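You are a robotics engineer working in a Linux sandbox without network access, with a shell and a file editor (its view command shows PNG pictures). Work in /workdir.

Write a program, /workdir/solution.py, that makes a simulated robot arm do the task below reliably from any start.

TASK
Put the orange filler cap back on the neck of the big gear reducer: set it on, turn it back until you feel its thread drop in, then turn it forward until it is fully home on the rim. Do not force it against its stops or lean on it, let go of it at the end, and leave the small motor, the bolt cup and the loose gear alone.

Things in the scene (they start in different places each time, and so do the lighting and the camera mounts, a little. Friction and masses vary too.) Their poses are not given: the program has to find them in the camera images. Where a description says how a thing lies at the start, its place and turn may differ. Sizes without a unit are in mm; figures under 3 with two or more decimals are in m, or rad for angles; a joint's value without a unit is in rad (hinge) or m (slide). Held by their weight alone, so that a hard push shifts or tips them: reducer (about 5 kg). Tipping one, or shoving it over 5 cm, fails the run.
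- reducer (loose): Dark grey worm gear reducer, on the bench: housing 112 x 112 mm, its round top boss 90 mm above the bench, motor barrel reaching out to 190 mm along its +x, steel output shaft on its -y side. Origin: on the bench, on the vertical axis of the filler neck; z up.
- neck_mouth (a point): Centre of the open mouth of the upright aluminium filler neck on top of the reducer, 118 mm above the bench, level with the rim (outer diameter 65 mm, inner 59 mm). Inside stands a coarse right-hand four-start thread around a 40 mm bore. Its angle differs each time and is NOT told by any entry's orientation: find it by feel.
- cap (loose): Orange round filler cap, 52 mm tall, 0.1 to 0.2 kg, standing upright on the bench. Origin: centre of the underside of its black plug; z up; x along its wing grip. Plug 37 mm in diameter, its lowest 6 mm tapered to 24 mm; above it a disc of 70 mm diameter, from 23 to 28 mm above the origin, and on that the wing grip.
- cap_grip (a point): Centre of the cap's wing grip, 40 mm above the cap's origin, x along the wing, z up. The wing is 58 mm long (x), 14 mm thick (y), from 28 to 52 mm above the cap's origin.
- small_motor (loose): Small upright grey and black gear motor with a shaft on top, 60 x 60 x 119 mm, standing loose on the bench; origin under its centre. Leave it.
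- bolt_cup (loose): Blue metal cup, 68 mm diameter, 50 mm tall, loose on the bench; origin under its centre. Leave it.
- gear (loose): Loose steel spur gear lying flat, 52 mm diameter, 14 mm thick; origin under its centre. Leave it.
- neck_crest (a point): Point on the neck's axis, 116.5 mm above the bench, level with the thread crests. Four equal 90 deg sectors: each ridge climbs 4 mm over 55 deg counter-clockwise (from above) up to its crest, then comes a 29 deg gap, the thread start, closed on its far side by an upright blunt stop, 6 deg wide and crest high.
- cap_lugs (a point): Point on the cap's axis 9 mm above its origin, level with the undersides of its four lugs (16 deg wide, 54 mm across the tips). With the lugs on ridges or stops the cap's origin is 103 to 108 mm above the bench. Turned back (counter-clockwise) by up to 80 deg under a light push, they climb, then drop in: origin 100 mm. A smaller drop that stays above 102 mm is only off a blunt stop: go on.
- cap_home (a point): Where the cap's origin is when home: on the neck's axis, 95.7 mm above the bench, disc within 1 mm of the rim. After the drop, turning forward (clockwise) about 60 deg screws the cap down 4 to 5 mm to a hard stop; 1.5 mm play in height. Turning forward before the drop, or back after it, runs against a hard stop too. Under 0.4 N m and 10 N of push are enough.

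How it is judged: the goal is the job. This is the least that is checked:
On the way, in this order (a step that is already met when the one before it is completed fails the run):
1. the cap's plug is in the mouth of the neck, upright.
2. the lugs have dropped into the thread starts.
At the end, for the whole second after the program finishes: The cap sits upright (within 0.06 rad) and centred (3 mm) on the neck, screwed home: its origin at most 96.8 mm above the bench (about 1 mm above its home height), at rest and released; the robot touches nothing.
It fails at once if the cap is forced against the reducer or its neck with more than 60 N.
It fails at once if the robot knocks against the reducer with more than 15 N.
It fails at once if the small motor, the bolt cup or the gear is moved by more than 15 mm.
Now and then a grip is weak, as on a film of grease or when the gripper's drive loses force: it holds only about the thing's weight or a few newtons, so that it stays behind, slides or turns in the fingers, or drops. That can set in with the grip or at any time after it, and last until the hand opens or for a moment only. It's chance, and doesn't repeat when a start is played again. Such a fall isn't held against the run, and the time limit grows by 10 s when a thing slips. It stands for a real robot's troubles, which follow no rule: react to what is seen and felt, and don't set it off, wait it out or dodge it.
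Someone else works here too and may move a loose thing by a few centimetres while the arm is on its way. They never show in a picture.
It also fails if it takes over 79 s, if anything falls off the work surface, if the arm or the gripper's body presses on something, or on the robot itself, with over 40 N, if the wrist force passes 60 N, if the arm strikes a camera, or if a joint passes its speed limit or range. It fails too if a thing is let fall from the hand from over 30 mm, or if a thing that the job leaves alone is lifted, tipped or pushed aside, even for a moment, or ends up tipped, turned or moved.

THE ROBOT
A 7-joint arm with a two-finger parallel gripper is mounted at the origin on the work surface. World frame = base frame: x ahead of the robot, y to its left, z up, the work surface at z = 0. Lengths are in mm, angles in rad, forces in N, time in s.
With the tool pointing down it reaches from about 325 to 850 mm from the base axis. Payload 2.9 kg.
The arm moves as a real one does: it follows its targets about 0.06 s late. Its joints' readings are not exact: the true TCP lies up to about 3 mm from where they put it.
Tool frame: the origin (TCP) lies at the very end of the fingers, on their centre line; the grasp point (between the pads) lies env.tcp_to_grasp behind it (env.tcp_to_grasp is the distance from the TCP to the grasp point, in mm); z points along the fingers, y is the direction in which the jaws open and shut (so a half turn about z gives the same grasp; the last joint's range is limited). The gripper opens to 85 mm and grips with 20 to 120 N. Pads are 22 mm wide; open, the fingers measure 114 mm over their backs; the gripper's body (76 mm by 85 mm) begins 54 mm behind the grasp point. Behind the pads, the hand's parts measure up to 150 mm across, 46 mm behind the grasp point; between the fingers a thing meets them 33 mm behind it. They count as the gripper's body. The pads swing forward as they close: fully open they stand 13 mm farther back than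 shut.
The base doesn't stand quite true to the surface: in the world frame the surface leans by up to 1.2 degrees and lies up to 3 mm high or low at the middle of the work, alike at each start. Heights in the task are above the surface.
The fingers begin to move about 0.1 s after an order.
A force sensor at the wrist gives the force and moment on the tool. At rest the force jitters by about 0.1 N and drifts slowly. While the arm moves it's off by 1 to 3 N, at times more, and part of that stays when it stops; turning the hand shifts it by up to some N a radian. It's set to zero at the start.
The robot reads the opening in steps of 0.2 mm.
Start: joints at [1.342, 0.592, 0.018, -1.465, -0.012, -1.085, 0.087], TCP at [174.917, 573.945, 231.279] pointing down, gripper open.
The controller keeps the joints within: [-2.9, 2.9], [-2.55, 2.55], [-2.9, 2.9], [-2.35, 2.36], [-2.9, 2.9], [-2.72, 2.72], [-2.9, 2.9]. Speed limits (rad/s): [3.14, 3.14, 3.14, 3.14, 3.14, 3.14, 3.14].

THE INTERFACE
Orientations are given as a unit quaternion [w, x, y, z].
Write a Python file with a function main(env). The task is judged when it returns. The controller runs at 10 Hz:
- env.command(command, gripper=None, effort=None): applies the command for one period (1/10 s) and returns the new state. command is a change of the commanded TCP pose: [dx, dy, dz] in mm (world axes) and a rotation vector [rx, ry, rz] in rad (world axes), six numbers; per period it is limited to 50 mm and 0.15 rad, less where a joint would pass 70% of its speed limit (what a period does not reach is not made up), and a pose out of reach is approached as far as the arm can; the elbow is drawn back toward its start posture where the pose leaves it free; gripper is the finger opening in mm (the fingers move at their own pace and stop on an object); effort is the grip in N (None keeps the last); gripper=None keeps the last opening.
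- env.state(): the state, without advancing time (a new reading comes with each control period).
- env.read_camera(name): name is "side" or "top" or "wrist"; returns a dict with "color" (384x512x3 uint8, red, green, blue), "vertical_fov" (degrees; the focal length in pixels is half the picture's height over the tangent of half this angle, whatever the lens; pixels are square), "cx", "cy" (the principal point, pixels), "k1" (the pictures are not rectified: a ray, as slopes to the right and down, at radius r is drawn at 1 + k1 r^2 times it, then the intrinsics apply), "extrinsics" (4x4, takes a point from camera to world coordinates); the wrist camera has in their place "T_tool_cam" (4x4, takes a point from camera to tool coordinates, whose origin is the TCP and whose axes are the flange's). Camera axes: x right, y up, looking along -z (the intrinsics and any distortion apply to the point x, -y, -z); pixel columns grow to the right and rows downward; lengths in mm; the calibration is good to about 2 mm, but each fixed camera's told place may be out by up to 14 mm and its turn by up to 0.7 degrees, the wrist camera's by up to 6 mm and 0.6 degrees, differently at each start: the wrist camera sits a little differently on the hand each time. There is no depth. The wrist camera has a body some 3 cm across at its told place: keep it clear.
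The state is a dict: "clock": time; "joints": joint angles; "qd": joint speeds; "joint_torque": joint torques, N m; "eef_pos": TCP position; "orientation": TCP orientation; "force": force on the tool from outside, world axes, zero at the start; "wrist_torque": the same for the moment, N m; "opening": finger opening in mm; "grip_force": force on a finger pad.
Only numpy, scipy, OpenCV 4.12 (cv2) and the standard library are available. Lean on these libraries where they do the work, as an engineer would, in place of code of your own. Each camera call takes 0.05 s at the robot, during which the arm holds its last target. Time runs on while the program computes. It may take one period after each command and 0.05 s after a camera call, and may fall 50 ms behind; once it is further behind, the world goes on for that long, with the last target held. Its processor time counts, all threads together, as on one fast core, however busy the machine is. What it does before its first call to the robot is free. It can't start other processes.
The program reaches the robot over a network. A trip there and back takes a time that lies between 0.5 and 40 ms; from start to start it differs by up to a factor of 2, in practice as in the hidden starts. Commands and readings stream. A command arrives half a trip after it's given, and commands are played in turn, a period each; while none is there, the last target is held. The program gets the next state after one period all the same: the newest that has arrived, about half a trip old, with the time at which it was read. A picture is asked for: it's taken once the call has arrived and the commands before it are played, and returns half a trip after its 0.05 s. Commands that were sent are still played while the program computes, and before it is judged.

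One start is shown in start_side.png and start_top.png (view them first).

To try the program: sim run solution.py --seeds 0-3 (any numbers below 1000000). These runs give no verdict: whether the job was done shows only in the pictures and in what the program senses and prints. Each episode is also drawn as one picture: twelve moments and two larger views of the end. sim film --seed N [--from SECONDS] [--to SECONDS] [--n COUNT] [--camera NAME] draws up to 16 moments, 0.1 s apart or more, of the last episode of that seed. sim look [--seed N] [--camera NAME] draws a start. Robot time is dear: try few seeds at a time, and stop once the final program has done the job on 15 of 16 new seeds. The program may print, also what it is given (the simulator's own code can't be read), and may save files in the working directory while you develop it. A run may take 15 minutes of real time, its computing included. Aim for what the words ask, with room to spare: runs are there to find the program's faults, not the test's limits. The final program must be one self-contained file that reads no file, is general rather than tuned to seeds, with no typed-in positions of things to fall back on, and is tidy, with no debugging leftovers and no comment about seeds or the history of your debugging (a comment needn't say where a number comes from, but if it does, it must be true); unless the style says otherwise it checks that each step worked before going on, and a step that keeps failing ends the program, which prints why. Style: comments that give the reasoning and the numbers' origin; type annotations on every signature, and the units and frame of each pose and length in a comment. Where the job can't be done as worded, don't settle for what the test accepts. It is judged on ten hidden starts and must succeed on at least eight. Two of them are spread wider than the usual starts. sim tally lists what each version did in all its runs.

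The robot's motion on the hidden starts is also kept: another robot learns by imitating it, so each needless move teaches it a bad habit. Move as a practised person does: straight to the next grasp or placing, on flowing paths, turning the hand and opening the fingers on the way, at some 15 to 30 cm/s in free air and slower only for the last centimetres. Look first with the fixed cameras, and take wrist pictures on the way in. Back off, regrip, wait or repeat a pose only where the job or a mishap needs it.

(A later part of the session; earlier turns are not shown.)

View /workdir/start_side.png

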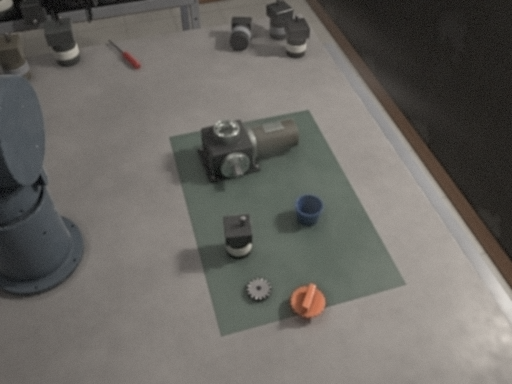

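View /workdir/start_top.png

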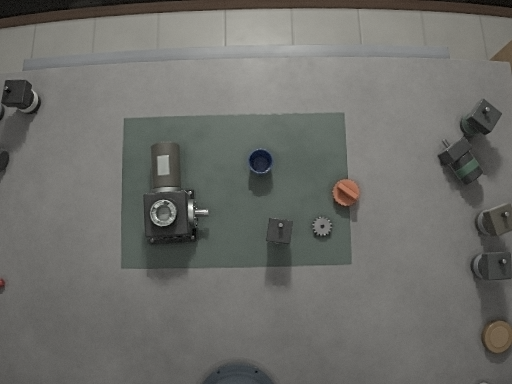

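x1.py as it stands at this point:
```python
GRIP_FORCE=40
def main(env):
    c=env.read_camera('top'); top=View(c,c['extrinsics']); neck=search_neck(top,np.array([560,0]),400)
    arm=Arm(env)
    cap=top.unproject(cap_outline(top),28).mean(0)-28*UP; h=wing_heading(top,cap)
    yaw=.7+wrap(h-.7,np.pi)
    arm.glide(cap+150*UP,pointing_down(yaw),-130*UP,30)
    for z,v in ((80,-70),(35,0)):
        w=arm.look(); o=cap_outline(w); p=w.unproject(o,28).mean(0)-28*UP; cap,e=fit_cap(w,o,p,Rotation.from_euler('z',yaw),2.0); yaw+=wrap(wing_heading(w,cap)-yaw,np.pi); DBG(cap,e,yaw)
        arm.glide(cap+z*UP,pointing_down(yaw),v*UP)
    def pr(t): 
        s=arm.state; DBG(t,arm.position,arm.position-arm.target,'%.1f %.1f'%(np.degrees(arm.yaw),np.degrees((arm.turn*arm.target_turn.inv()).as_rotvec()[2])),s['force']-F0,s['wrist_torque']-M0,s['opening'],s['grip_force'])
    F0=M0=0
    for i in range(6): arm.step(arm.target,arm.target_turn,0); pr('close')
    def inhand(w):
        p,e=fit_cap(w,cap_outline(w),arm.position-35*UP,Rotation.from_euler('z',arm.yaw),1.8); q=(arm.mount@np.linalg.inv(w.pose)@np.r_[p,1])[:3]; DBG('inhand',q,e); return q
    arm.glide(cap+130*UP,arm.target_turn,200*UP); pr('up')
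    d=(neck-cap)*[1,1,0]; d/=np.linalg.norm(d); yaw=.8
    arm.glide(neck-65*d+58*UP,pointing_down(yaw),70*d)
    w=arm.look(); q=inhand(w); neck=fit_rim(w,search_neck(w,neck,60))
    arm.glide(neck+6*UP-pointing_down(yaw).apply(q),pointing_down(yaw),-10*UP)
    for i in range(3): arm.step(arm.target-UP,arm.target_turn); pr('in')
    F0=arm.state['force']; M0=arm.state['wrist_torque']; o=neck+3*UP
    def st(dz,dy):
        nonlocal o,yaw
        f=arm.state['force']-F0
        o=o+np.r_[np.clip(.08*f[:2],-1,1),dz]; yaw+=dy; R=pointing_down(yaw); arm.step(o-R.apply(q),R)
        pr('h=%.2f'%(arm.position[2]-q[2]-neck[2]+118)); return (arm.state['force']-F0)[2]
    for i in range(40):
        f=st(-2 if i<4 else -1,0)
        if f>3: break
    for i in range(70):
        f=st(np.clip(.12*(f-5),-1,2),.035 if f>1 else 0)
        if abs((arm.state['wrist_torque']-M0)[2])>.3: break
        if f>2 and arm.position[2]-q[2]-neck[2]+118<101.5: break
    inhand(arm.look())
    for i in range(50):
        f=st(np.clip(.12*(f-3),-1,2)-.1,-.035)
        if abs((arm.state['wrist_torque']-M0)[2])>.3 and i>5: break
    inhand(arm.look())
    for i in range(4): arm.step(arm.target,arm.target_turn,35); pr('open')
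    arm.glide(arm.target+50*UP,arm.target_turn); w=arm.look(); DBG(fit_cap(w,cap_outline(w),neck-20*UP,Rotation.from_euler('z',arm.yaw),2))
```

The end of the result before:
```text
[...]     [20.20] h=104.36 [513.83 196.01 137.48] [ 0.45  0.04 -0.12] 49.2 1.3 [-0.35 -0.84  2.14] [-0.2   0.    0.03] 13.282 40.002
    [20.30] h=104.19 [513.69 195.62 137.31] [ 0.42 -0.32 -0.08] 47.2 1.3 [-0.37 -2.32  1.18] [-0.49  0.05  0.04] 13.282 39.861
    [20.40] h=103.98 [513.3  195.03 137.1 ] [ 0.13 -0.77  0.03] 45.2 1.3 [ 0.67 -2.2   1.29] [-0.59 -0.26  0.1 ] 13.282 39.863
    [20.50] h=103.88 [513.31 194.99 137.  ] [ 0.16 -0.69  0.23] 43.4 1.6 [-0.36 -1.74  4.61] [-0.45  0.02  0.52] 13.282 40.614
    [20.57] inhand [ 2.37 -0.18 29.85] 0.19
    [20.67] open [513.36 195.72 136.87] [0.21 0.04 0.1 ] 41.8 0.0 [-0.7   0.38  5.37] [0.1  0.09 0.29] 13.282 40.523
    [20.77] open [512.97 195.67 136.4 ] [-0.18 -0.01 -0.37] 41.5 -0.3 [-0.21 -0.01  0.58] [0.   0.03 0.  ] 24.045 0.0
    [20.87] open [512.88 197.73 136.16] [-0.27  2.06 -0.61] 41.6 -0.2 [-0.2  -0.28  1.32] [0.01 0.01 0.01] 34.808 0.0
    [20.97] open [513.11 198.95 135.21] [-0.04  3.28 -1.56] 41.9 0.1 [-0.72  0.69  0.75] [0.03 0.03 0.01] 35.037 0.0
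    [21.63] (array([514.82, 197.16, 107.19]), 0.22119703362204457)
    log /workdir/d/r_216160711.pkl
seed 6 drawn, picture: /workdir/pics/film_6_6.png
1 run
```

```bash
cd /workdir; python3 -c "
import pickle,numpy as np
np.set_printoptions(precision=1,suppress=True,linewidth=200)
L,P=pickle.load(open('d/r_216160711.pkl','rb'))
q0=None
for c,g,s in L:
  if 9.5<s['clock']<12.8 or s['clock']>20.4:
    q0=s['joints'] if q0 is None else q0
    print('%.2f'%s['clock'],c[:3],1e3*(s['joints']-q0),s['joint_torque'],s['force'])
"
python3 - <<'E'
s=open('/workdir/x1.py').read()
s=s[:s.index("    def inhand")].replace('=40','=20')+'''
    for o in (8,10,11,12,12.5,13,13.3,13.6,13.8,14,14.2,14.5,15,14.5,14.2,14,13.8,13.6,13.3,13):
        for i in range(3): arm.step(arm.target,arm.target_turn,o)
        pr(o)
'''
open('/workdir/x2.py','w').write(s)
E
cat dev_head.py a_vision.py b_arm.py x2.py dev_tail.py > dev.py; sim run dev.py --seeds 13
```

```text
9.53 [-0.  0. -1.] [0. 0. 0. 0. 0. 0. 0.] [ 23.2 -36.3 -21.6  35.7   4.3   7.   -0.8] [ 0.1 -0.3 -0.5]
9.63 [-0. -0. -1.] [ 2.3  2.6 -3.4  0.3  2.5  1.9 -2.2] [ 23.2 -37.3 -21.7  35.7   4.3   6.9  -0.8] [ 0.3 -0.1 -1.1]
9.73 [-0.  0. -1.] [ 4.6  5.  -6.6  0.9  5.   3.8 -4.3] [ 23.2 -37.6 -21.8  35.6   4.3   6.9  -0.8] [-0.2  0.  -1.1]
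9.83 [-0.1  0.  -1. ] [ 6.7  7.5 -9.8  1.4  7.4  5.8 -6.4] [ 23.3 -37.7 -21.9  35.4   4.3   6.9  -0.8] [ 0.1 -0.2 -1. ]
9.93 [-0.  0. -1.] [  8.9   9.8 -12.8   1.7   9.7   7.7  -8.4] [ 23.2 -37.5 -21.8  35.5   4.4   7.   -0.8] [ 0.  -0.2 -0.8]
10.03 [-0.  0. -1.] [ 10.8  12.  -15.8   2.2  11.8   9.7 -10.3] [ 23.4 -37.6 -21.7  35.3   4.5   6.9  -0.8] [ 0.7 -0.4 -0.8]
10.13 [ 0. -0. -1.] [ 12.7  14.2 -18.7   2.8  13.8  11.3 -12.1] [ 23.5 -37.2 -21.4  35.    4.6   7.   -0.8] [-1.1 -0.4  6.2]
10.23 [-0.1 -0.1  0.2] [ 13.6  14.8 -20.2   3.6  14.7  11.5 -23.9] [  3.9 -49.4  -7.5  28.8   1.6   7.8  -1.1] [-2.1 -1.2 12.3]
10.33 [-0.1 -0.1  0.9] [ 13.5  14.7 -20.4   3.7  14.5  11.6 -53.3] [-18.3 -75.7  12.6  21.7  -4.    7.3  -1. ] [-1.5 -2.  12.8]
10.43 [-0.1 -0.2  1. ] [ 12.4  14.2 -17.6   3.7  12.4  11.  -84.1] [-23.  -99.9  12.2  15.6  -5.9   5.9  -1.1] [-2.7 -5.4 19. ]
10.53 [-0.2 -0.4  1.7] [   9.2   13.7  -12.5    3.8    7.5   10.1 -115.2] [ -22.2 -123.4   12.     9.8   -5.3    3.7   -1.2] [-5.4 -5.5 27.2]
10.63 [-0.4 -0.5  2. ] [   5.1   11.7   -7.1    2.8    4.3   10.4 -148.5] [ -20.7 -124.5   11.3    3.5   -5.8    0.7   -1. ] [-3.8 -6.8  9.6]
10.73 [-0.3 -0.5  0.6] [   1.1    8.8   -1.6    0.1    1.6   10.8 -181.9] [ -20.5 -125.    10.1    6.1   -6.4   -0.7   -0.9] [-2.  -6.5 -2.7]
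10.83 [-0.2 -0.5 -0.9] [  -1.2    6.7    1.2   -1.9   -0.1   11.3 -203.5] [ -12.5 -112.9    1.3    6.8   -4.6    0.4   -0.8] [-0.9 -4.6 -1.5]
10.93 [-0.1 -0.4 -0.7] [  -1.1    6.9    1.4   -2.    -0.2   11.3 -208.1] [  -2.5 -105.   -10.6    4.8   -1.8    1.6   -0.8] [-1.1 -4.7 -1. ]
11.03 [-0.1 -0.4 -0.7] [  -1.     6.7    1.4   -2.8   -0.1   11.8 -211.3] [  -2.1 -118.8  -19.4    2.9    0.2    1.7   -0.8] [-0.1 -3.1 -0.3]
11.13 [-0.  -0.2 -0.6] [  -0.5    6.4    0.8   -4.6    0.3   12.5 -214.4] [   1.6 -127.3  -23.2    2.2    3.4    1.7   -0.8] [0.5 0.5 1.2]
11.23 [ 0.1  0.  -0.4] [  -1.1    6.1   -1.6   -6.6    0.1   12.6 -227.9] [ -23.3 -134.1  -11.6    0.4    2.3    2.1   -1. ] [1.7 0.5 1.8]
11.33 [ 0.2  0.  -0.3] [  -1.7    3.    -0.9   -9.7    0.4   13.9 -258. ] [ -27.7 -121.1    7.7    1.5   -2.8    2.9   -0.9] [ 4.1  4.1 -1.7]
11.43 [ 0.3  0.3 -0.7] [  -3.9    1.2   -0.1  -10.4    0.4   14.  -278.3] [ -12.9 -106.4   -0.9    4.5   -3.     3.7   -0.8] [ 4.5  4.1 -0.8]
11.53 [ 0.3  0.3 -0.6] [  -4.     1.3   -0.1  -10.4    0.5   14.  -281.7] [  2.6 -86.7 -12.9  11.3   0.    4.3  -0.8] [ 4.2  4.6 -0.9]
11.63 [ 0.3  0.4 -0.6] [  -3.9    1.3   -0.   -10.4    0.4   13.9 -283.5] [ 15.2 -69.  -23.7  17.7   3.1   4.7  -0.8] [ 4.1  4.2 -0.8]
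11.73 [ 0.3  0.4 -0.6] [  -3.5    1.4   -0.9  -10.4    1.    14.2 -285.2] [ 26.1 -51.9 -25.7  23.8   4.6   5.2  -0.8] [ 4.4  6.1 -1.5]
11.83 [ 0.3  0.5 -0.7] [  -2.2    1.5   -4.   -10.3    4.1   14.5 -287. ] [ 22.2 -33.4 -24.5  30.1   3.8   5.7  -0.8] [ 5.6  5.1 -2.7]
11.93 [ 0.4  0.4 -0.9] [   0.1    1.8   -7.1  -10.     5.8   14.6 -288.5] [ 21.5 -28.7 -24.   33.3   4.1   5.5  -0.8] [ 5.   4.8 -0.6]
12.03 [ 0.4  0.4 -0.6] [   2.1    4.8  -10.    -8.     7.9   15.  -289.8] [ 22.9 -33.4 -23.7  33.    4.1   5.3  -0.8] [2.5 3.8 0.1]
12.13 [ 0.2  0.3 -0.5] [   4.9    8.2  -13.7   -4.5   10.    13.5 -290.9] [ 22.5 -30.  -22.2  32.5   4.2   6.3  -0.8] [-1.6  1.5 12.8]
12.23 [-0.1  0.1  1. ] [   6.8   10.2  -15.9   -1.5   10.8   12.2 -302.1] [  7.  -47.8  -8.1  27.8   1.3   5.6  -1.1] [-6.   0.7 28.2]
12.33 [-0.4  0.1  2. ] [   6.7   10.1  -15.9   -1.2   10.8   12.9 -330.5] [-11.9 -87.7  11.6  21.4  -4.1   3.2  -1.2] [-3.5  1.6 26.8]
12.43 [-0.2  0.1  2. ] [   6.     9.7  -13.6   -1.1    8.7   12.4 -361.3] [ -26.  -118.9   12.4   16.7   -6.1   -0.3   -1.2] [-3.5 -3.6 31.8]
12.53 [-0.2 -0.3  2. ] [   3.9    8.2   -8.2   -2.1    3.8   12.6 -393.8] [ -22.8 -119.8   11.1   12.    -5.5   -3.7   -1. ] [-2.7 -4.5 16.4]
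12.63 [-0.2 -0.3  1.4] [   0.7    5.7   -2.    -3.2    1.5   13.  -426.7] [ -23.  -124.3    8.4    6.6   -6.6   -6.5   -0.9] [-0.4 -5.1 -0.7]
12.73 [-0.1 -0.4 -0.6] [  -2.4    3.4    1.6   -3.3   -0.8   10.5 -448.1] [ -16.9 -118.9    6.3    4.6   -6.5   -5.5   -0.8] [-1.8 -3.3 -1.7]
20.50 [-0.  -0.1 -0.3] [ 142.3   81.7 -219.1   82.4  184.9  -15.  -113.3] [ 24.2 -39.3 -24.5  34.7   5.4  -6.6   1.5] [ 0.1 -2.   4.1]
20.67 [0. 0. 0.] [ 144.2   82.9 -221.4   83.8  188.4  -15.   -87.8] [  7.4 -53.8 -12.   29.3   1.7  -6.    1.1] [-0.2  0.1  4.9]
20.77 [0. 0. 0.] [ 144.1   83.4 -221.2   83.3  188.6  -14.9  -81.9] [-12.1 -72.    7.2  21.8  -5.   -5.    0.8] [ 0.3 -0.2  0.1]
20.87 [0. 0. 0.] [ 144.    83.  -216.5   83.6  185.8  -14.9  -79. ] [-26.1 -93.9   5.4  12.2  -7.7  -3.6   0.8] [ 0.3 -0.5  0.8]
20.97 [0. 0. 0.] [ 141.1   83.3 -209.    83.5  179.   -14.9  -76.1] [ -26.1 -120.5    1.4    0.7   -7.3   -1.9    0.8] [-0.2  0.5  0.2]
21.07 [0.  0.  3.7] [ 136.3   82.4 -204.    81.4  173.5  -14.7  -72.9] [ -22.2 -154.9    2.6    3.4   -7.4   -5.     0.8] [0.6 0.6 0.2]
21.17 [0.  0.  9.3] [ 132.6   73.3 -200.5   80.2  167.3  -20.8  -68.5] [ -20.8 -165.5    2.    13.    -7.6   -9.6    0.8] [ 0.9  0.  -0.8]
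21.27 [ 0.  0. 12.] [ 130.7   53.6 -198.7   80.2  160.   -45.1  -63.2] [ -22.2 -142.9    3.5   37.4   -7.5   -7.7    0.8] [ 0.2  0.8 -0.7]
21.37 [ 0.  0. 12.] [ 129.5   30.8 -197.2   85.3  152.8  -71.4  -57.6] [ -22.9 -122.1    4.9   41.9   -7.5   -7.3    0.8] [ 0.1  0.1 -0.1]
21.47 [0.  0.  9.3] [ 128.3   11.4 -194.9   98.   145.8  -95.4  -52.3] [ -24.  -106.9    5.3   34.4   -7.2   -7.     0.8] [1.2 0.3 1.2]
21.57 [0.  0.  3.7] [ 126.6   -0.8 -191.9  105.8  140.5 -111.7  -48.1] [-24.2 -97.2   5.7  33.   -7.2  -6.    0.8] [ 0.2 -0.4  1.2]
seed 13: ran (12.59 s)
  peaks (forces smoothed over 0.04 s; joint_speed as a share of its limit): {'wrist_N': 3.72, 'joint_speed': 0.35}; upsets: ['cap was moved 32 mm at 2.6 s']
  printed:
    [0.06] neck score 0.859
    [3.50] [512.29 -22.26  -4.06] 0.333 2.209
    [4.17] [512.8  -21.63  -2.53] 0.328 2.214
    [4.78] close [511.66 -21.39  30.16] [-1.13  0.24 -2.3 ] 126.8 0.0 [ 0.44 -0.05 -0.4 ] [ 0.02 -0.02  0.01] 29.999 0.0
    [4.88] close [511.6  -22.62  30.74] [-1.2  -0.99 -1.73] 126.7 -0.1 [ 0.26 -0.15  0.22] [-0.01 -0.02 -0.  ] 19.236 0.0
    [4.97] close [511.19 -23.04  30.81] [-1.61 -1.41 -1.66] 126.7 -0.2 [ 0.3  -0.2  -1.47] [-0.   -0.01  0.01] 13.511 23.876
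    [5.08] close [510.87 -23.44  30.8 ] [-1.92 -1.81 -1.67] 126.6 -0.2 [ 0.3  -0.53 -1.6 ] [-0.    0.01  0.01] 13.511 23.878
    [5.17] close [510.7  -23.81  30.87] [-2.1  -2.19 -1.59] 126.6 -0.3 [ 0.62  0.03 -1.58] [-0.   -0.    0.01] 13.511 23.666
    [5.28] close [510.44 -24.14  30.96] [-2.35 -2.52 -1.51] 126.6 -0.3 [ 0.35 -0.22 -1.73] [-0.05  0.   -0.  ] 13.511 23.665
    [5.58] 8 [511.53 -21.98  31.57] [-1.26 -0.35 -0.9 ] 126.8 -0.1 [ 0.86 -0.21 -1.64] [ 0.   -0.02 -0.  ] 13.511 23.663
    [5.88] 10 [513.81 -21.64  32.59] [ 1.01 -0.01  0.12] 126.8 -0.0 [ 0.29 -0.07 -1.58] [-0.    0.01  0.  ] 13.511 23.665
    [6.17] 11 [513.4  -21.59  33.14] [0.6  0.04 0.67] 126.8 -0.0 [-0.07  0.06 -1.66] [-0.    0.05  0.  ] 13.511 23.664
    [6.47] 12 [513.91 -21.59  33.57] [1.11 0.04 1.1 ] 126.8 -0.0 [ 0.36 -0.14 -1.94] [-0.    0.01 -0.  ] 13.511 23.666
    [6.78] 12.5 [513.42 -21.55  33.94] [0.62 0.08 1.48] 126.8 -0.0 [ 0.26 -0.41 -2.07] [ 0.    0.02 -0.  ] 13.511 23.665
    [7.08] 13 [512.56 -21.61  32.36] [-0.24  0.02 -0.11] 126.8 -0.0 [ 0.39 -0.08 -1.68] [0.   0.   0.01] 13.511 23.665
    [7.38] 13.3 [512.87 -21.65  32.54] [ 0.07 -0.02  0.07] 126.8 -0.0 [ 0.32 -0.32 -1.55] [0.   0.01 0.  ] 13.511 23.665
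    [7.67] 13.6 [512.98 -21.65  32.49] [ 0.18 -0.02  0.02] 126.8 -0.0 [ 0.66 -0.29 -1.74] [-0.    0.01  0.01] 13.74 16.554
    [7.97] 13.8 [513.08 -21.65  32.46] [ 0.28 -0.02 -0.01] 126.8 -0.0 [ 0.32 -0.34 -1.64] [-0.    0.01  0.  ] 13.74 8.168
    [8.28] 14 [512.64 -21.65  32.6 ] [-0.16 -0.02  0.13] 126.8 -0.0 [ 0.46 -0.2  -0.98] [-0.   -0.03  0.01] 13.969 0.539
    [8.57] 14.2 [512.51 -21.71  32.51] [-0.28 -0.08  0.05] 126.8 -0.0 [ 0.33 -0.18  0.42] [-0.03  0.04  0.01] 14.198 0.12
    [8.88] 14.5 [512.6  -21.58  32.43] [-0.2   0.05 -0.04] 126.8 -0.0 [ 0.46 -0.09  0.2 ] [-0.01  0.01  0.  ] 14.427 0.015
    [9.18] 15 [512.71 -21.61  32.46] [-0.09  0.02 -0.01] 126.8 -0.0 [ 0.4  -0.09  0.24] [-0.    0.01  0.01] 14.885 0.0
    [9.47] 14.5 [512.73 -21.68  32.46] [-0.07 -0.05 -0.01] 126.8 -0.0 [ 0.06 -0.25  0.22] [-0.02  0.06  0.  ] 14.427 0.128
    [9.78] 14.2 [512.8  -21.65  32.49] [ 0.   -0.02  0.02] 126.8 -0.0 [ 0.1  -0.57  0.64] [-0.04  0.1   0.  ] 14.198 0.242
    [10.07] 14 [512.83 -21.67  32.49] [ 0.03 -0.04  0.02] 126.8 -0.0 [-0.14 -0.6   0.94] [-0.06  0.14  0.  ] 13.969 0.343
    [10.38] 13.8 [512.92 -21.67  32.47] [ 0.12 -0.04  0.01] 126.8 -0.0 [-0.3  -0.38  1.02] [-0.04  0.14  0.01] 13.969 4.818
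    [10.68] 13.6 [512.98 -21.64  32.49] [ 0.18 -0.02  0.02] 126.8 -0.0 [-0.24 -0.45  1.73] [-0.01  0.17  0.01] 13.74 9.574
    [10.97] 13.3 [513.01 -21.64  32.5 ] [ 0.22 -0.01  0.03] 126.8 -0.0 [-0.44 -0.13  2.22] [0.01 0.18 0.01] 13.74 16.707
    [11.28] 13 [513.06 -21.64  32.53] [ 0.27 -0.02  0.06] 126.8 -0.0 [-0.59 -0.05  3.4 ] [0.05 0.23 0.02] 13.511 19.855
    log /workdir/d/r_216332175.pkl
seed 13 drawn, picture: /workdir/pics/film_7_13.png
1 run
```

```bash
cd /workdir; python3 - <<'E'
s=open('/workdir/x1.py').read()
s=s[:s.index("    arm.glide(neck+6*UP")].replace('=40','=25').replace('range(6)','range(3)').replace('(35,0)','(39,0)')+'''
    R=pointing_down(yaw)
    arm.glide(neck+8*UP-R.apply(q),R,-25*UP); o=neck+8*UP; Fs=[]
    for i in range(4):
        o=o-2.5*UP; arm.step(o-R.apply(q),R); pr('in'); Fs.append(np.r_[arm.state['force'],arm.state['wrist_torque']])
    F0,M0=np.split(np.mean(Fs[1:],0),2); op=13.85
    def st(dz,dy):
        nonlocal o,yaw
        f=arm.state['force']-F0
        o=o+np.r_[np.clip(.02*f[:2],-1,1),dz]; yaw+=dy; R=pointing_down(yaw); arm.step(o-R.apply(q),R,op)
        pr('h=%.2f'%H()); return (arm.state['force']-F0)[2]
    H=lambda: arm.position[2]-q[2]-neck[2]+118
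    for i in range(40):
        f=st(-2 if i<3 else -1,0)
        if f>1.5 and i>3: break
    inhand(arm.look()); last=H()
    for i in range(70):
        f=st(-np.clip(.4*(2.5-f),0.05,1),.045*np.clip((f-.5)/1,0,1))
        if abs((arm.state['wrist_torque']-M0)[2])>.2: break
        if f>1.5:
            if last-H()>5: break
            last=H()
    inhand(arm.look())
    for i in range(50):
        w=.06 if i<13 else .02
        f=st(-4.1*w,-w)
        if abs((arm.state['wrist_torque']-M0)[2])>.2 and i>5: break
    inhand(arm.look())
    for i in range(2): arm.step(arm.target,arm.target_turn,35); pr('open')
    arm.glide(arm.target+50*UP,arm.target_turn); w=arm.look(); DBG(fit_cap(w,cap_outline(w),neck-20*UP,Rotation.from_euler('z',arm.yaw),2))
'''
open('/workdir/x3.py','w').write(s)
E
cat dev_head.py a_vision.py b_arm.py x3.py dev_tail.py > dev.py; sim run dev.py --seeds 6,14
```

```text
seed 6: ran (12.91 s)
  peaks (forces smoothed over 0.04 s; joint_speed as a share of its limit): {'wrist_N': 32.44, 'joint_speed': 0.23}
  printed:
    [0.06] neck score 0.812
    [3.79] [478.44 -83.59  -3.27] 0.216 -0.56
    [4.37] [478.92 -83.72  -1.49] 0.224 -0.562
    [4.97] close [478.04 -83.01  35.7 ] [-0.88  0.7  -1.81] -32.3 -0.1 [ 0.39 -0.92  0.19] [-0.03 -0.    0.04] 29.999 0.0
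    [5.07] close [477.54 -83.56  35.17] [-1.38  0.16 -2.34] -32.3 -0.1 [ 0.2  -1.19  0.04] [-0.04  0.01  0.04] 19.236 0.0
    [5.17] close [477.39 -83.74  34.95] [-1.53 -0.03 -2.56] -32.2 -0.1 [-0.11  0.58  9.68] [0.4  0.05 0.05] 13.282 28.756
    [5.77] up [474.36 -84.17 111.34] [ -4.56  -0.45 -17.17] -32.5 -0.3 [-0.74 -0.99 -0.07] [-0.03 -0.    0.04] 13.282 31.183
    [7.43] inhand [ 1.58 -0.54 37.45] 0.255
    [7.43] neck score 0.684
    [7.43] rim [516.31 198.46 119.77] 0.989
    [8.13] in [515.19 198.1  163.53] [-0.4   1.15  0.81] 46.0 0.2 [ 0.32  0.3  -0.93] [ 0.04 -0.03  0.  ] 13.282 31.254
    [8.23] in [514.83 195.04 162.23] [-0.76 -1.91  2.01] 45.8 -0.0 [ 0.77 -0.39 -1.1 ] [-0.02 -0.03  0.01] 13.282 31.255
    [8.33] in [514.67 193.68 160.51] [-0.92 -3.27  2.8 ] 45.9 0.0 [-0.31 -0.73 -0.61] [-0.07  0.03  0.  ] 13.282 31.257
    [8.43] in [515.85 195.57 157.84] [ 0.27 -1.38  2.63] 45.8 0.0 [ 0.39  0.34 -0.96] [ 0.   -0.01  0.01] 13.282 31.256
    [8.53] h=115.88 [515.93 196.25 155.09] [ 0.34 -0.71  1.88] 45.8 -0.0 [-0.3   0.26 -0.05] [ 0.02 -0.   -0.  ] 13.282 31.256
    [8.63] h=113.67 [516.03 196.6  152.89] [ 0.45 -0.37  1.67] 45.8 -0.0 [-0.17  0.01 -0.18] [ 0.03  0.   -0.  ] 13.969 5.062
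    [8.73] h=111.74 [516.18 196.93 150.96] [ 0.6  -0.04  1.74] 45.8 -0.0 [-0.01  0.16  0.24] [0.02 0.   0.  ] 13.969 5.014
    [8.83] h=109.85 [516.12 197.04 149.06] [0.54 0.07 0.85] 45.8 -0.0 [ 0.01  0.22 -0.03] [ 0.03  0.   -0.  ] 13.969 5.014
    [8.93] h=108.69 [515.7  196.99 147.9 ] [0.13 0.01 0.69] 45.8 -0.0 [-0.06  0.17 -0.13] [ 0.02  0.   -0.01] 13.969 5.013
    [9.03] h=107.69 [515.48 196.84 146.9 ] [-0.09 -0.14  0.69] 45.8 -0.0 [-0.09  0.22  0.06] [0.02 0.   0.  ] 13.969 5.014
    [9.13] h=106.57 [515.18 196.77 145.78] [-0.39 -0.21  0.57] 45.8 -0.0 [-0.09  0.05  0.03] [ 0.01 -0.    0.  ] 13.969 5.058
    [9.23] h=105.45 [515.16 196.69 144.67] [-0.42 -0.29  0.45] 45.8 -0.0 [ 0.92 -0.19  0.24] [ 0.02 -0.24  0.02] 13.969 5.071
    [9.33] h=104.40 [515.15 196.65 143.61] [-0.44 -0.33  0.4 ] 45.8 0.0 [2.13 0.28 0.67] [ 0.08 -0.48  0.05] 13.969 5.171
    [9.43] h=103.48 [514.77 196.12 142.69] [-0.86 -0.86  0.48] 45.8 -0.0 [ 0.72 -0.67  6.66] [-0.09 -0.22  0.03] 13.969 5.887
    [9.50] inhand [ 2.19 -0.09 35.46] 0.239
    [9.60] h=103.29 [515.1 196.1 142.5] [-0.58 -0.84  0.34] 46.6 -1.8 [-1.1  -0.25 12.77] [-0.03  0.22 -0.11] 13.969 7.055
    [9.70] h=103.38 [515.19 196.65 142.59] [-0.54 -0.25  0.48] 48.8 -2.2 [-0.41 -3.48 16.17] [-0.76  0.   -0.11] 13.969 7.899
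    [9.80] h=103.28 [516.   197.56 142.49] [0.21 0.75 0.43] 51.4 -2.2 [-2.52 -3.87 22.7 ] [-0.85  0.51 -0.16] 13.969 10.951
    [9.90] h=103.18 [516.81 197.84 142.39] [1.   1.13 0.38] 53.9 -2.2 [-6.04 -4.44 28.75] [-1.13  1.21 -0.25] 13.969 14.801
    [9.97] inhand [ 1.86  0.22 34.91] 0.148
    [10.07] h=102.58 [517.25 197.73 141.79] [1.66 1.07 0.02] 54.9 2.2 [-3.28 -3.28 22.84] [-0.8   0.48 -0.13] 13.969 11.944
    [10.17] h=102.21 [516.12 197.41 141.43] [ 0.69  0.78 -0.1 ] 51.9 2.6 [0.94 0.95 2.87] [ 0.09 -0.18 -0.01] 13.969 5.727
    [10.27] h=101.91 [514.45 196.35 141.12] [-0.91 -0.34 -0.15] 48.3 2.5 [0.19 0.33 2.15] [ 0.06 -0.06  0.01] 13.969 4.479
    [10.37] h=101.67 [515.27 196.58 140.89] [ 0.   -0.16 -0.14] 45.0 2.6 [ 0.81 -0.21  1.85] [-0.14 -0.28  0.08] 13.969 4.686
    [10.47] h=101.53 [515.52 196.69 140.75] [ 0.32 -0.09 -0.04] 41.8 2.8 [-1.42 -0.55  8.08] [-0.21  0.29  0.59] 13.969 18.709
    [10.57] h=101.51 [515.98 197.6  140.72] [0.89 0.77 0.18] 38.4 2.9 [-1.41  1.12  9.61] [0.26 0.33 0.64] 13.969 20.321
    [10.67] h=101.51 [516.67 198.37 140.72] [1.68 1.46 0.43] 34.9 2.8 [-0.65  1.27  9.91] [0.32 0.17 0.38] 13.969 13.066
    [10.73] inhand [ 1.23 -0.17 33.51] 0.235
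    [10.83] open [517.18 198.38 140.61] [2.2  1.46 0.32] 32.5 0.5 [-2.02  2.27 14.9 ] [0.48 0.48 0.37] 13.969 13.867
    [10.93] open [516.21 197.68 139.36] [ 1.22  0.76 -0.93] 32.3 0.2 [-0.68 -0.55  0.29] [-0.02  0.05 -0.  ] 24.732 0.0
    [11.60] (array([518.19, 199.09, 106.88]), 0.26213702422161883)
    log /workdir/d/r_216448185.pkl
seed 14: ran (13.93 s)
  peaks (forces smoothed over 0.04 s; joint_speed as a share of its limit): {'wrist_N': 32.75, 'joint_speed': 0.2}
  printed:
    [0.06] neck score 0.766
    [4.70] [ 690.41 -199.59    2.1 ] 0.268 -0.129
    [5.28] [ 690.53 -199.62    0.9 ] 0.204 -0.123
    [5.88] close [ 689.49 -199.4    37.47] [-1.05  0.21 -2.43] -7.1 -0.0 [-0.27  0.52 -0.23] [0.   0.01 0.  ] 29.999 0.0
    [5.97] close [ 689.46 -199.62   36.87] [-1.08 -0.01 -3.03] -7.1 -0.0 [-0.06  0.07 -0.01] [-0.01 -0.   -0.  ] 19.236 0.0
    [6.08] close [ 689.   -199.48   36.18] [-1.53  0.14 -3.71] -7.1 -0.0 [-0.21  0.97 11.85] [ 0.23 -0.21 -0.  ] 13.282 27.346
    [6.67] up [ 688.25 -199.23  116.34] [ -2.29   0.38 -14.55] -7.1 -0.0 [ 0.43  1.14 -0.92] [-0.01 -0.   -0.  ] 13.282 25.411
    [8.54] inhand [ 0.35 -0.   37.55] 0.291
    [8.54] neck score 0.508
    [8.54] rim [626.95 216.01 121.02] 0.822
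    [9.14] in [625.9  216.82 164.85] [-0.81  1.07  0.78] 46.1 0.2 [ 0.19  0.7  -2.08] [ 0.07 -0.01 -0.  ] 13.282 25.409
    [9.24] in [626.98 215.19 163.04] [ 0.27 -0.56  1.48] 45.8 -0.1 [ 0.02 -0.05 -1.49] [-0.02 -0.01 -0.  ] 13.282 25.413
    [9.34] in [627.58 214.64 161.25] [ 0.87 -1.11  2.19] 45.6 -0.2 [ 0.19  0.4  -1.37] [-0.02 -0.   -0.  ] 13.282 25.415
    [9.44] in [627.75 215.46 158.92] [ 1.04 -0.29  2.36] 45.7 -0.2 [ 0.24  0.12 -1.5 ] [0.   0.01 0.  ] 13.282 25.411
    [9.54] h=115.94 [627.86 215.87 156.5 ] [1.15 0.12 1.94] 45.7 -0.1 [-0.32  0.25 -0.18] [ 0.02  0.   -0.  ] 13.282 25.41
    [9.64] h=113.94 [627.93 215.99 154.51] [1.22 0.23 1.94] 45.7 -0.1 [-0.18 -0.14 -0.12] [ 0.01  0.01 -0.01] 13.282 25.41
    [9.74] h=112.13 [628.11 216.21 152.69] [1.41 0.46 2.13] 45.8 -0.1 [-0.41  0.21 -0.12] [ 0.01  0.01 -0.  ] 13.969 5.413
    [9.84] h=110.37 [628.13 216.27 150.94] [1.44 0.51 1.37] 45.8 -0.1 [-0.07  0.27 -0.26] [0.02 0.   0.  ] 13.969 5.403
    [9.94] h=109.27 [627.87 216.22 149.83] [1.18 0.45 1.27] 45.8 -0.1 [-0.34  0.07 -0.09] [0. 0. 0.] 13.969 5.415
    [10.04] h=108.39 [627.76 216.15 148.95] [1.08 0.39 1.39] 45.8 -0.0 [-0.72 -0.19  0.47] [-0.06  0.04 -0.  ] 13.969 5.48
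    [10.14] h=107.55 [627.59 215.69 148.11] [ 0.92 -0.06  1.55] 45.8 -0.1 [-0.82 -0.92  1.5 ] [-0.23  0.21 -0.  ] 13.969 5.38
    [10.21] inhand [ 1.99 -0.27 34.72] 0.15
    [10.31] h=106.07 [627.22 215.62 146.64] [ 0.57 -0.11  0.47] 46.7 -1.7 [-0.8  -0.88 -0.58] [-0.31  0.25 -0.01] 13.969 5.076
    [10.41] h=105.34 [626.57 215.71 145.9 ] [-0.07 -0.    0.73] 48.0 -0.4 [-0.19 -0.5  -0.02] [-0.1   0.04  0.  ] 13.969 5.111
    [10.51] h=105.04 [626.69 215.64 145.61] [ 0.06 -0.06  1.44] 48.2 -0.2 [-0.56 -0.56  0.11] [-0.11  0.07  0.  ] 13.969 5.093
    [10.61] h=104.59 [626.92 215.73 145.15] [0.3  0.04 1.94] 48.3 -0.1 [-1.28 -1.61  0.92] [-0.38  0.21 -0.  ] 13.969 5.165
    [10.71] h=102.75 [626.86 215.68 143.31] [0.26 0.03 0.73] 48.7 -0.8 [-2.92 -0.77  7.68] [-0.2   0.5  -0.02] 13.969 6.431
    [10.81] h=102.58 [626.82 215.77 143.14] [0.26 0.14 0.61] 50.2 -1.9 [-1.28 -2.95 13.03] [-0.68  0.13 -0.12] 13.969 9.294
    [10.91] h=102.60 [626.92 216.18 143.16] [0.38 0.63 0.68] 52.9 -1.8 [-2.76 -5.51 26.59] [-1.32  0.41 -0.27] 13.969 13.28
    [10.98] inhand [ 1.75  0.01 35.22] 0.177
    [11.08] h=102.34 [627.18 216.2  142.9 ] [0.74 0.73 0.67] 53.8 2.6 [-1.89 -4.97 24.67] [-1.1   0.26 -0.14] 13.969 11.715
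    [11.18] h=101.16 [625.92 215.52 141.72] [-0.48  0.13 -0.27] 50.7 2.9 [ 1.82  0.28 11.37] [ 0.07 -0.49 -0.03] 13.969 6.791
    [11.28] h=100.15 [624.43 214.55 140.71] [-1.98 -0.86 -1.03] 47.2 2.9 [ 0.32  0.06 13.31] [ 0.13 -0.05 -0.01] 13.969 6.278
    [11.38] h=99.72 [624.59 214.55 140.29] [-1.81 -0.88 -1.21] 43.8 2.8 [-0.69 -0.21 13.95] [0.02 0.12 0.01] 13.969 6.357
    [11.48] h=99.33 [624.84 214.57 139.89] [-1.54 -0.87 -1.36] 40.3 2.8 [-0.27 -0.28 12.95] [-0.02  0.04  0.02] 13.969 6.271
    [11.58] h=99.02 [625.44 214.54 139.59] [-0.92 -0.91 -1.41] 37.0 2.9 [ 2.52  0.31 11.5 ] [-0.06 -0.43  0.18] 13.969 7.902
    [11.68] h=98.94 [625.58 214.6  139.51] [-0.82 -0.88 -1.25] 33.8 3.2 [-0.04 -0.54 15.28] [-0.16  0.04  0.73] 13.969 23.477
    [11.75] inhand [ 2.16 -0.18 31.06] 0.143
    [11.85] open [625.91 215.37 139.45] [-0.49 -0.1  -1.31] 31.2 0.6 [-1.22  1.93 18.57] [0.43 0.3  0.22] 13.969 10.572
    [11.95] open [624.24 214.99 137.18] [-2.16 -0.48 -3.58] 31.1 0.5 [-0.74  0.27  0.49] [0.01 0.05 0.01] 24.732 0.0
    [12.62] (array([628.12, 216.79, 110.81]), 0.15766835720971376)
    log /workdir/d/r_216448011.pkl
seed 6 drawn, picture: /workdir/pics/film_9_6.png
seed 14 drawn, picture: /workdir/pics/film_9_14.png
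2 run
```

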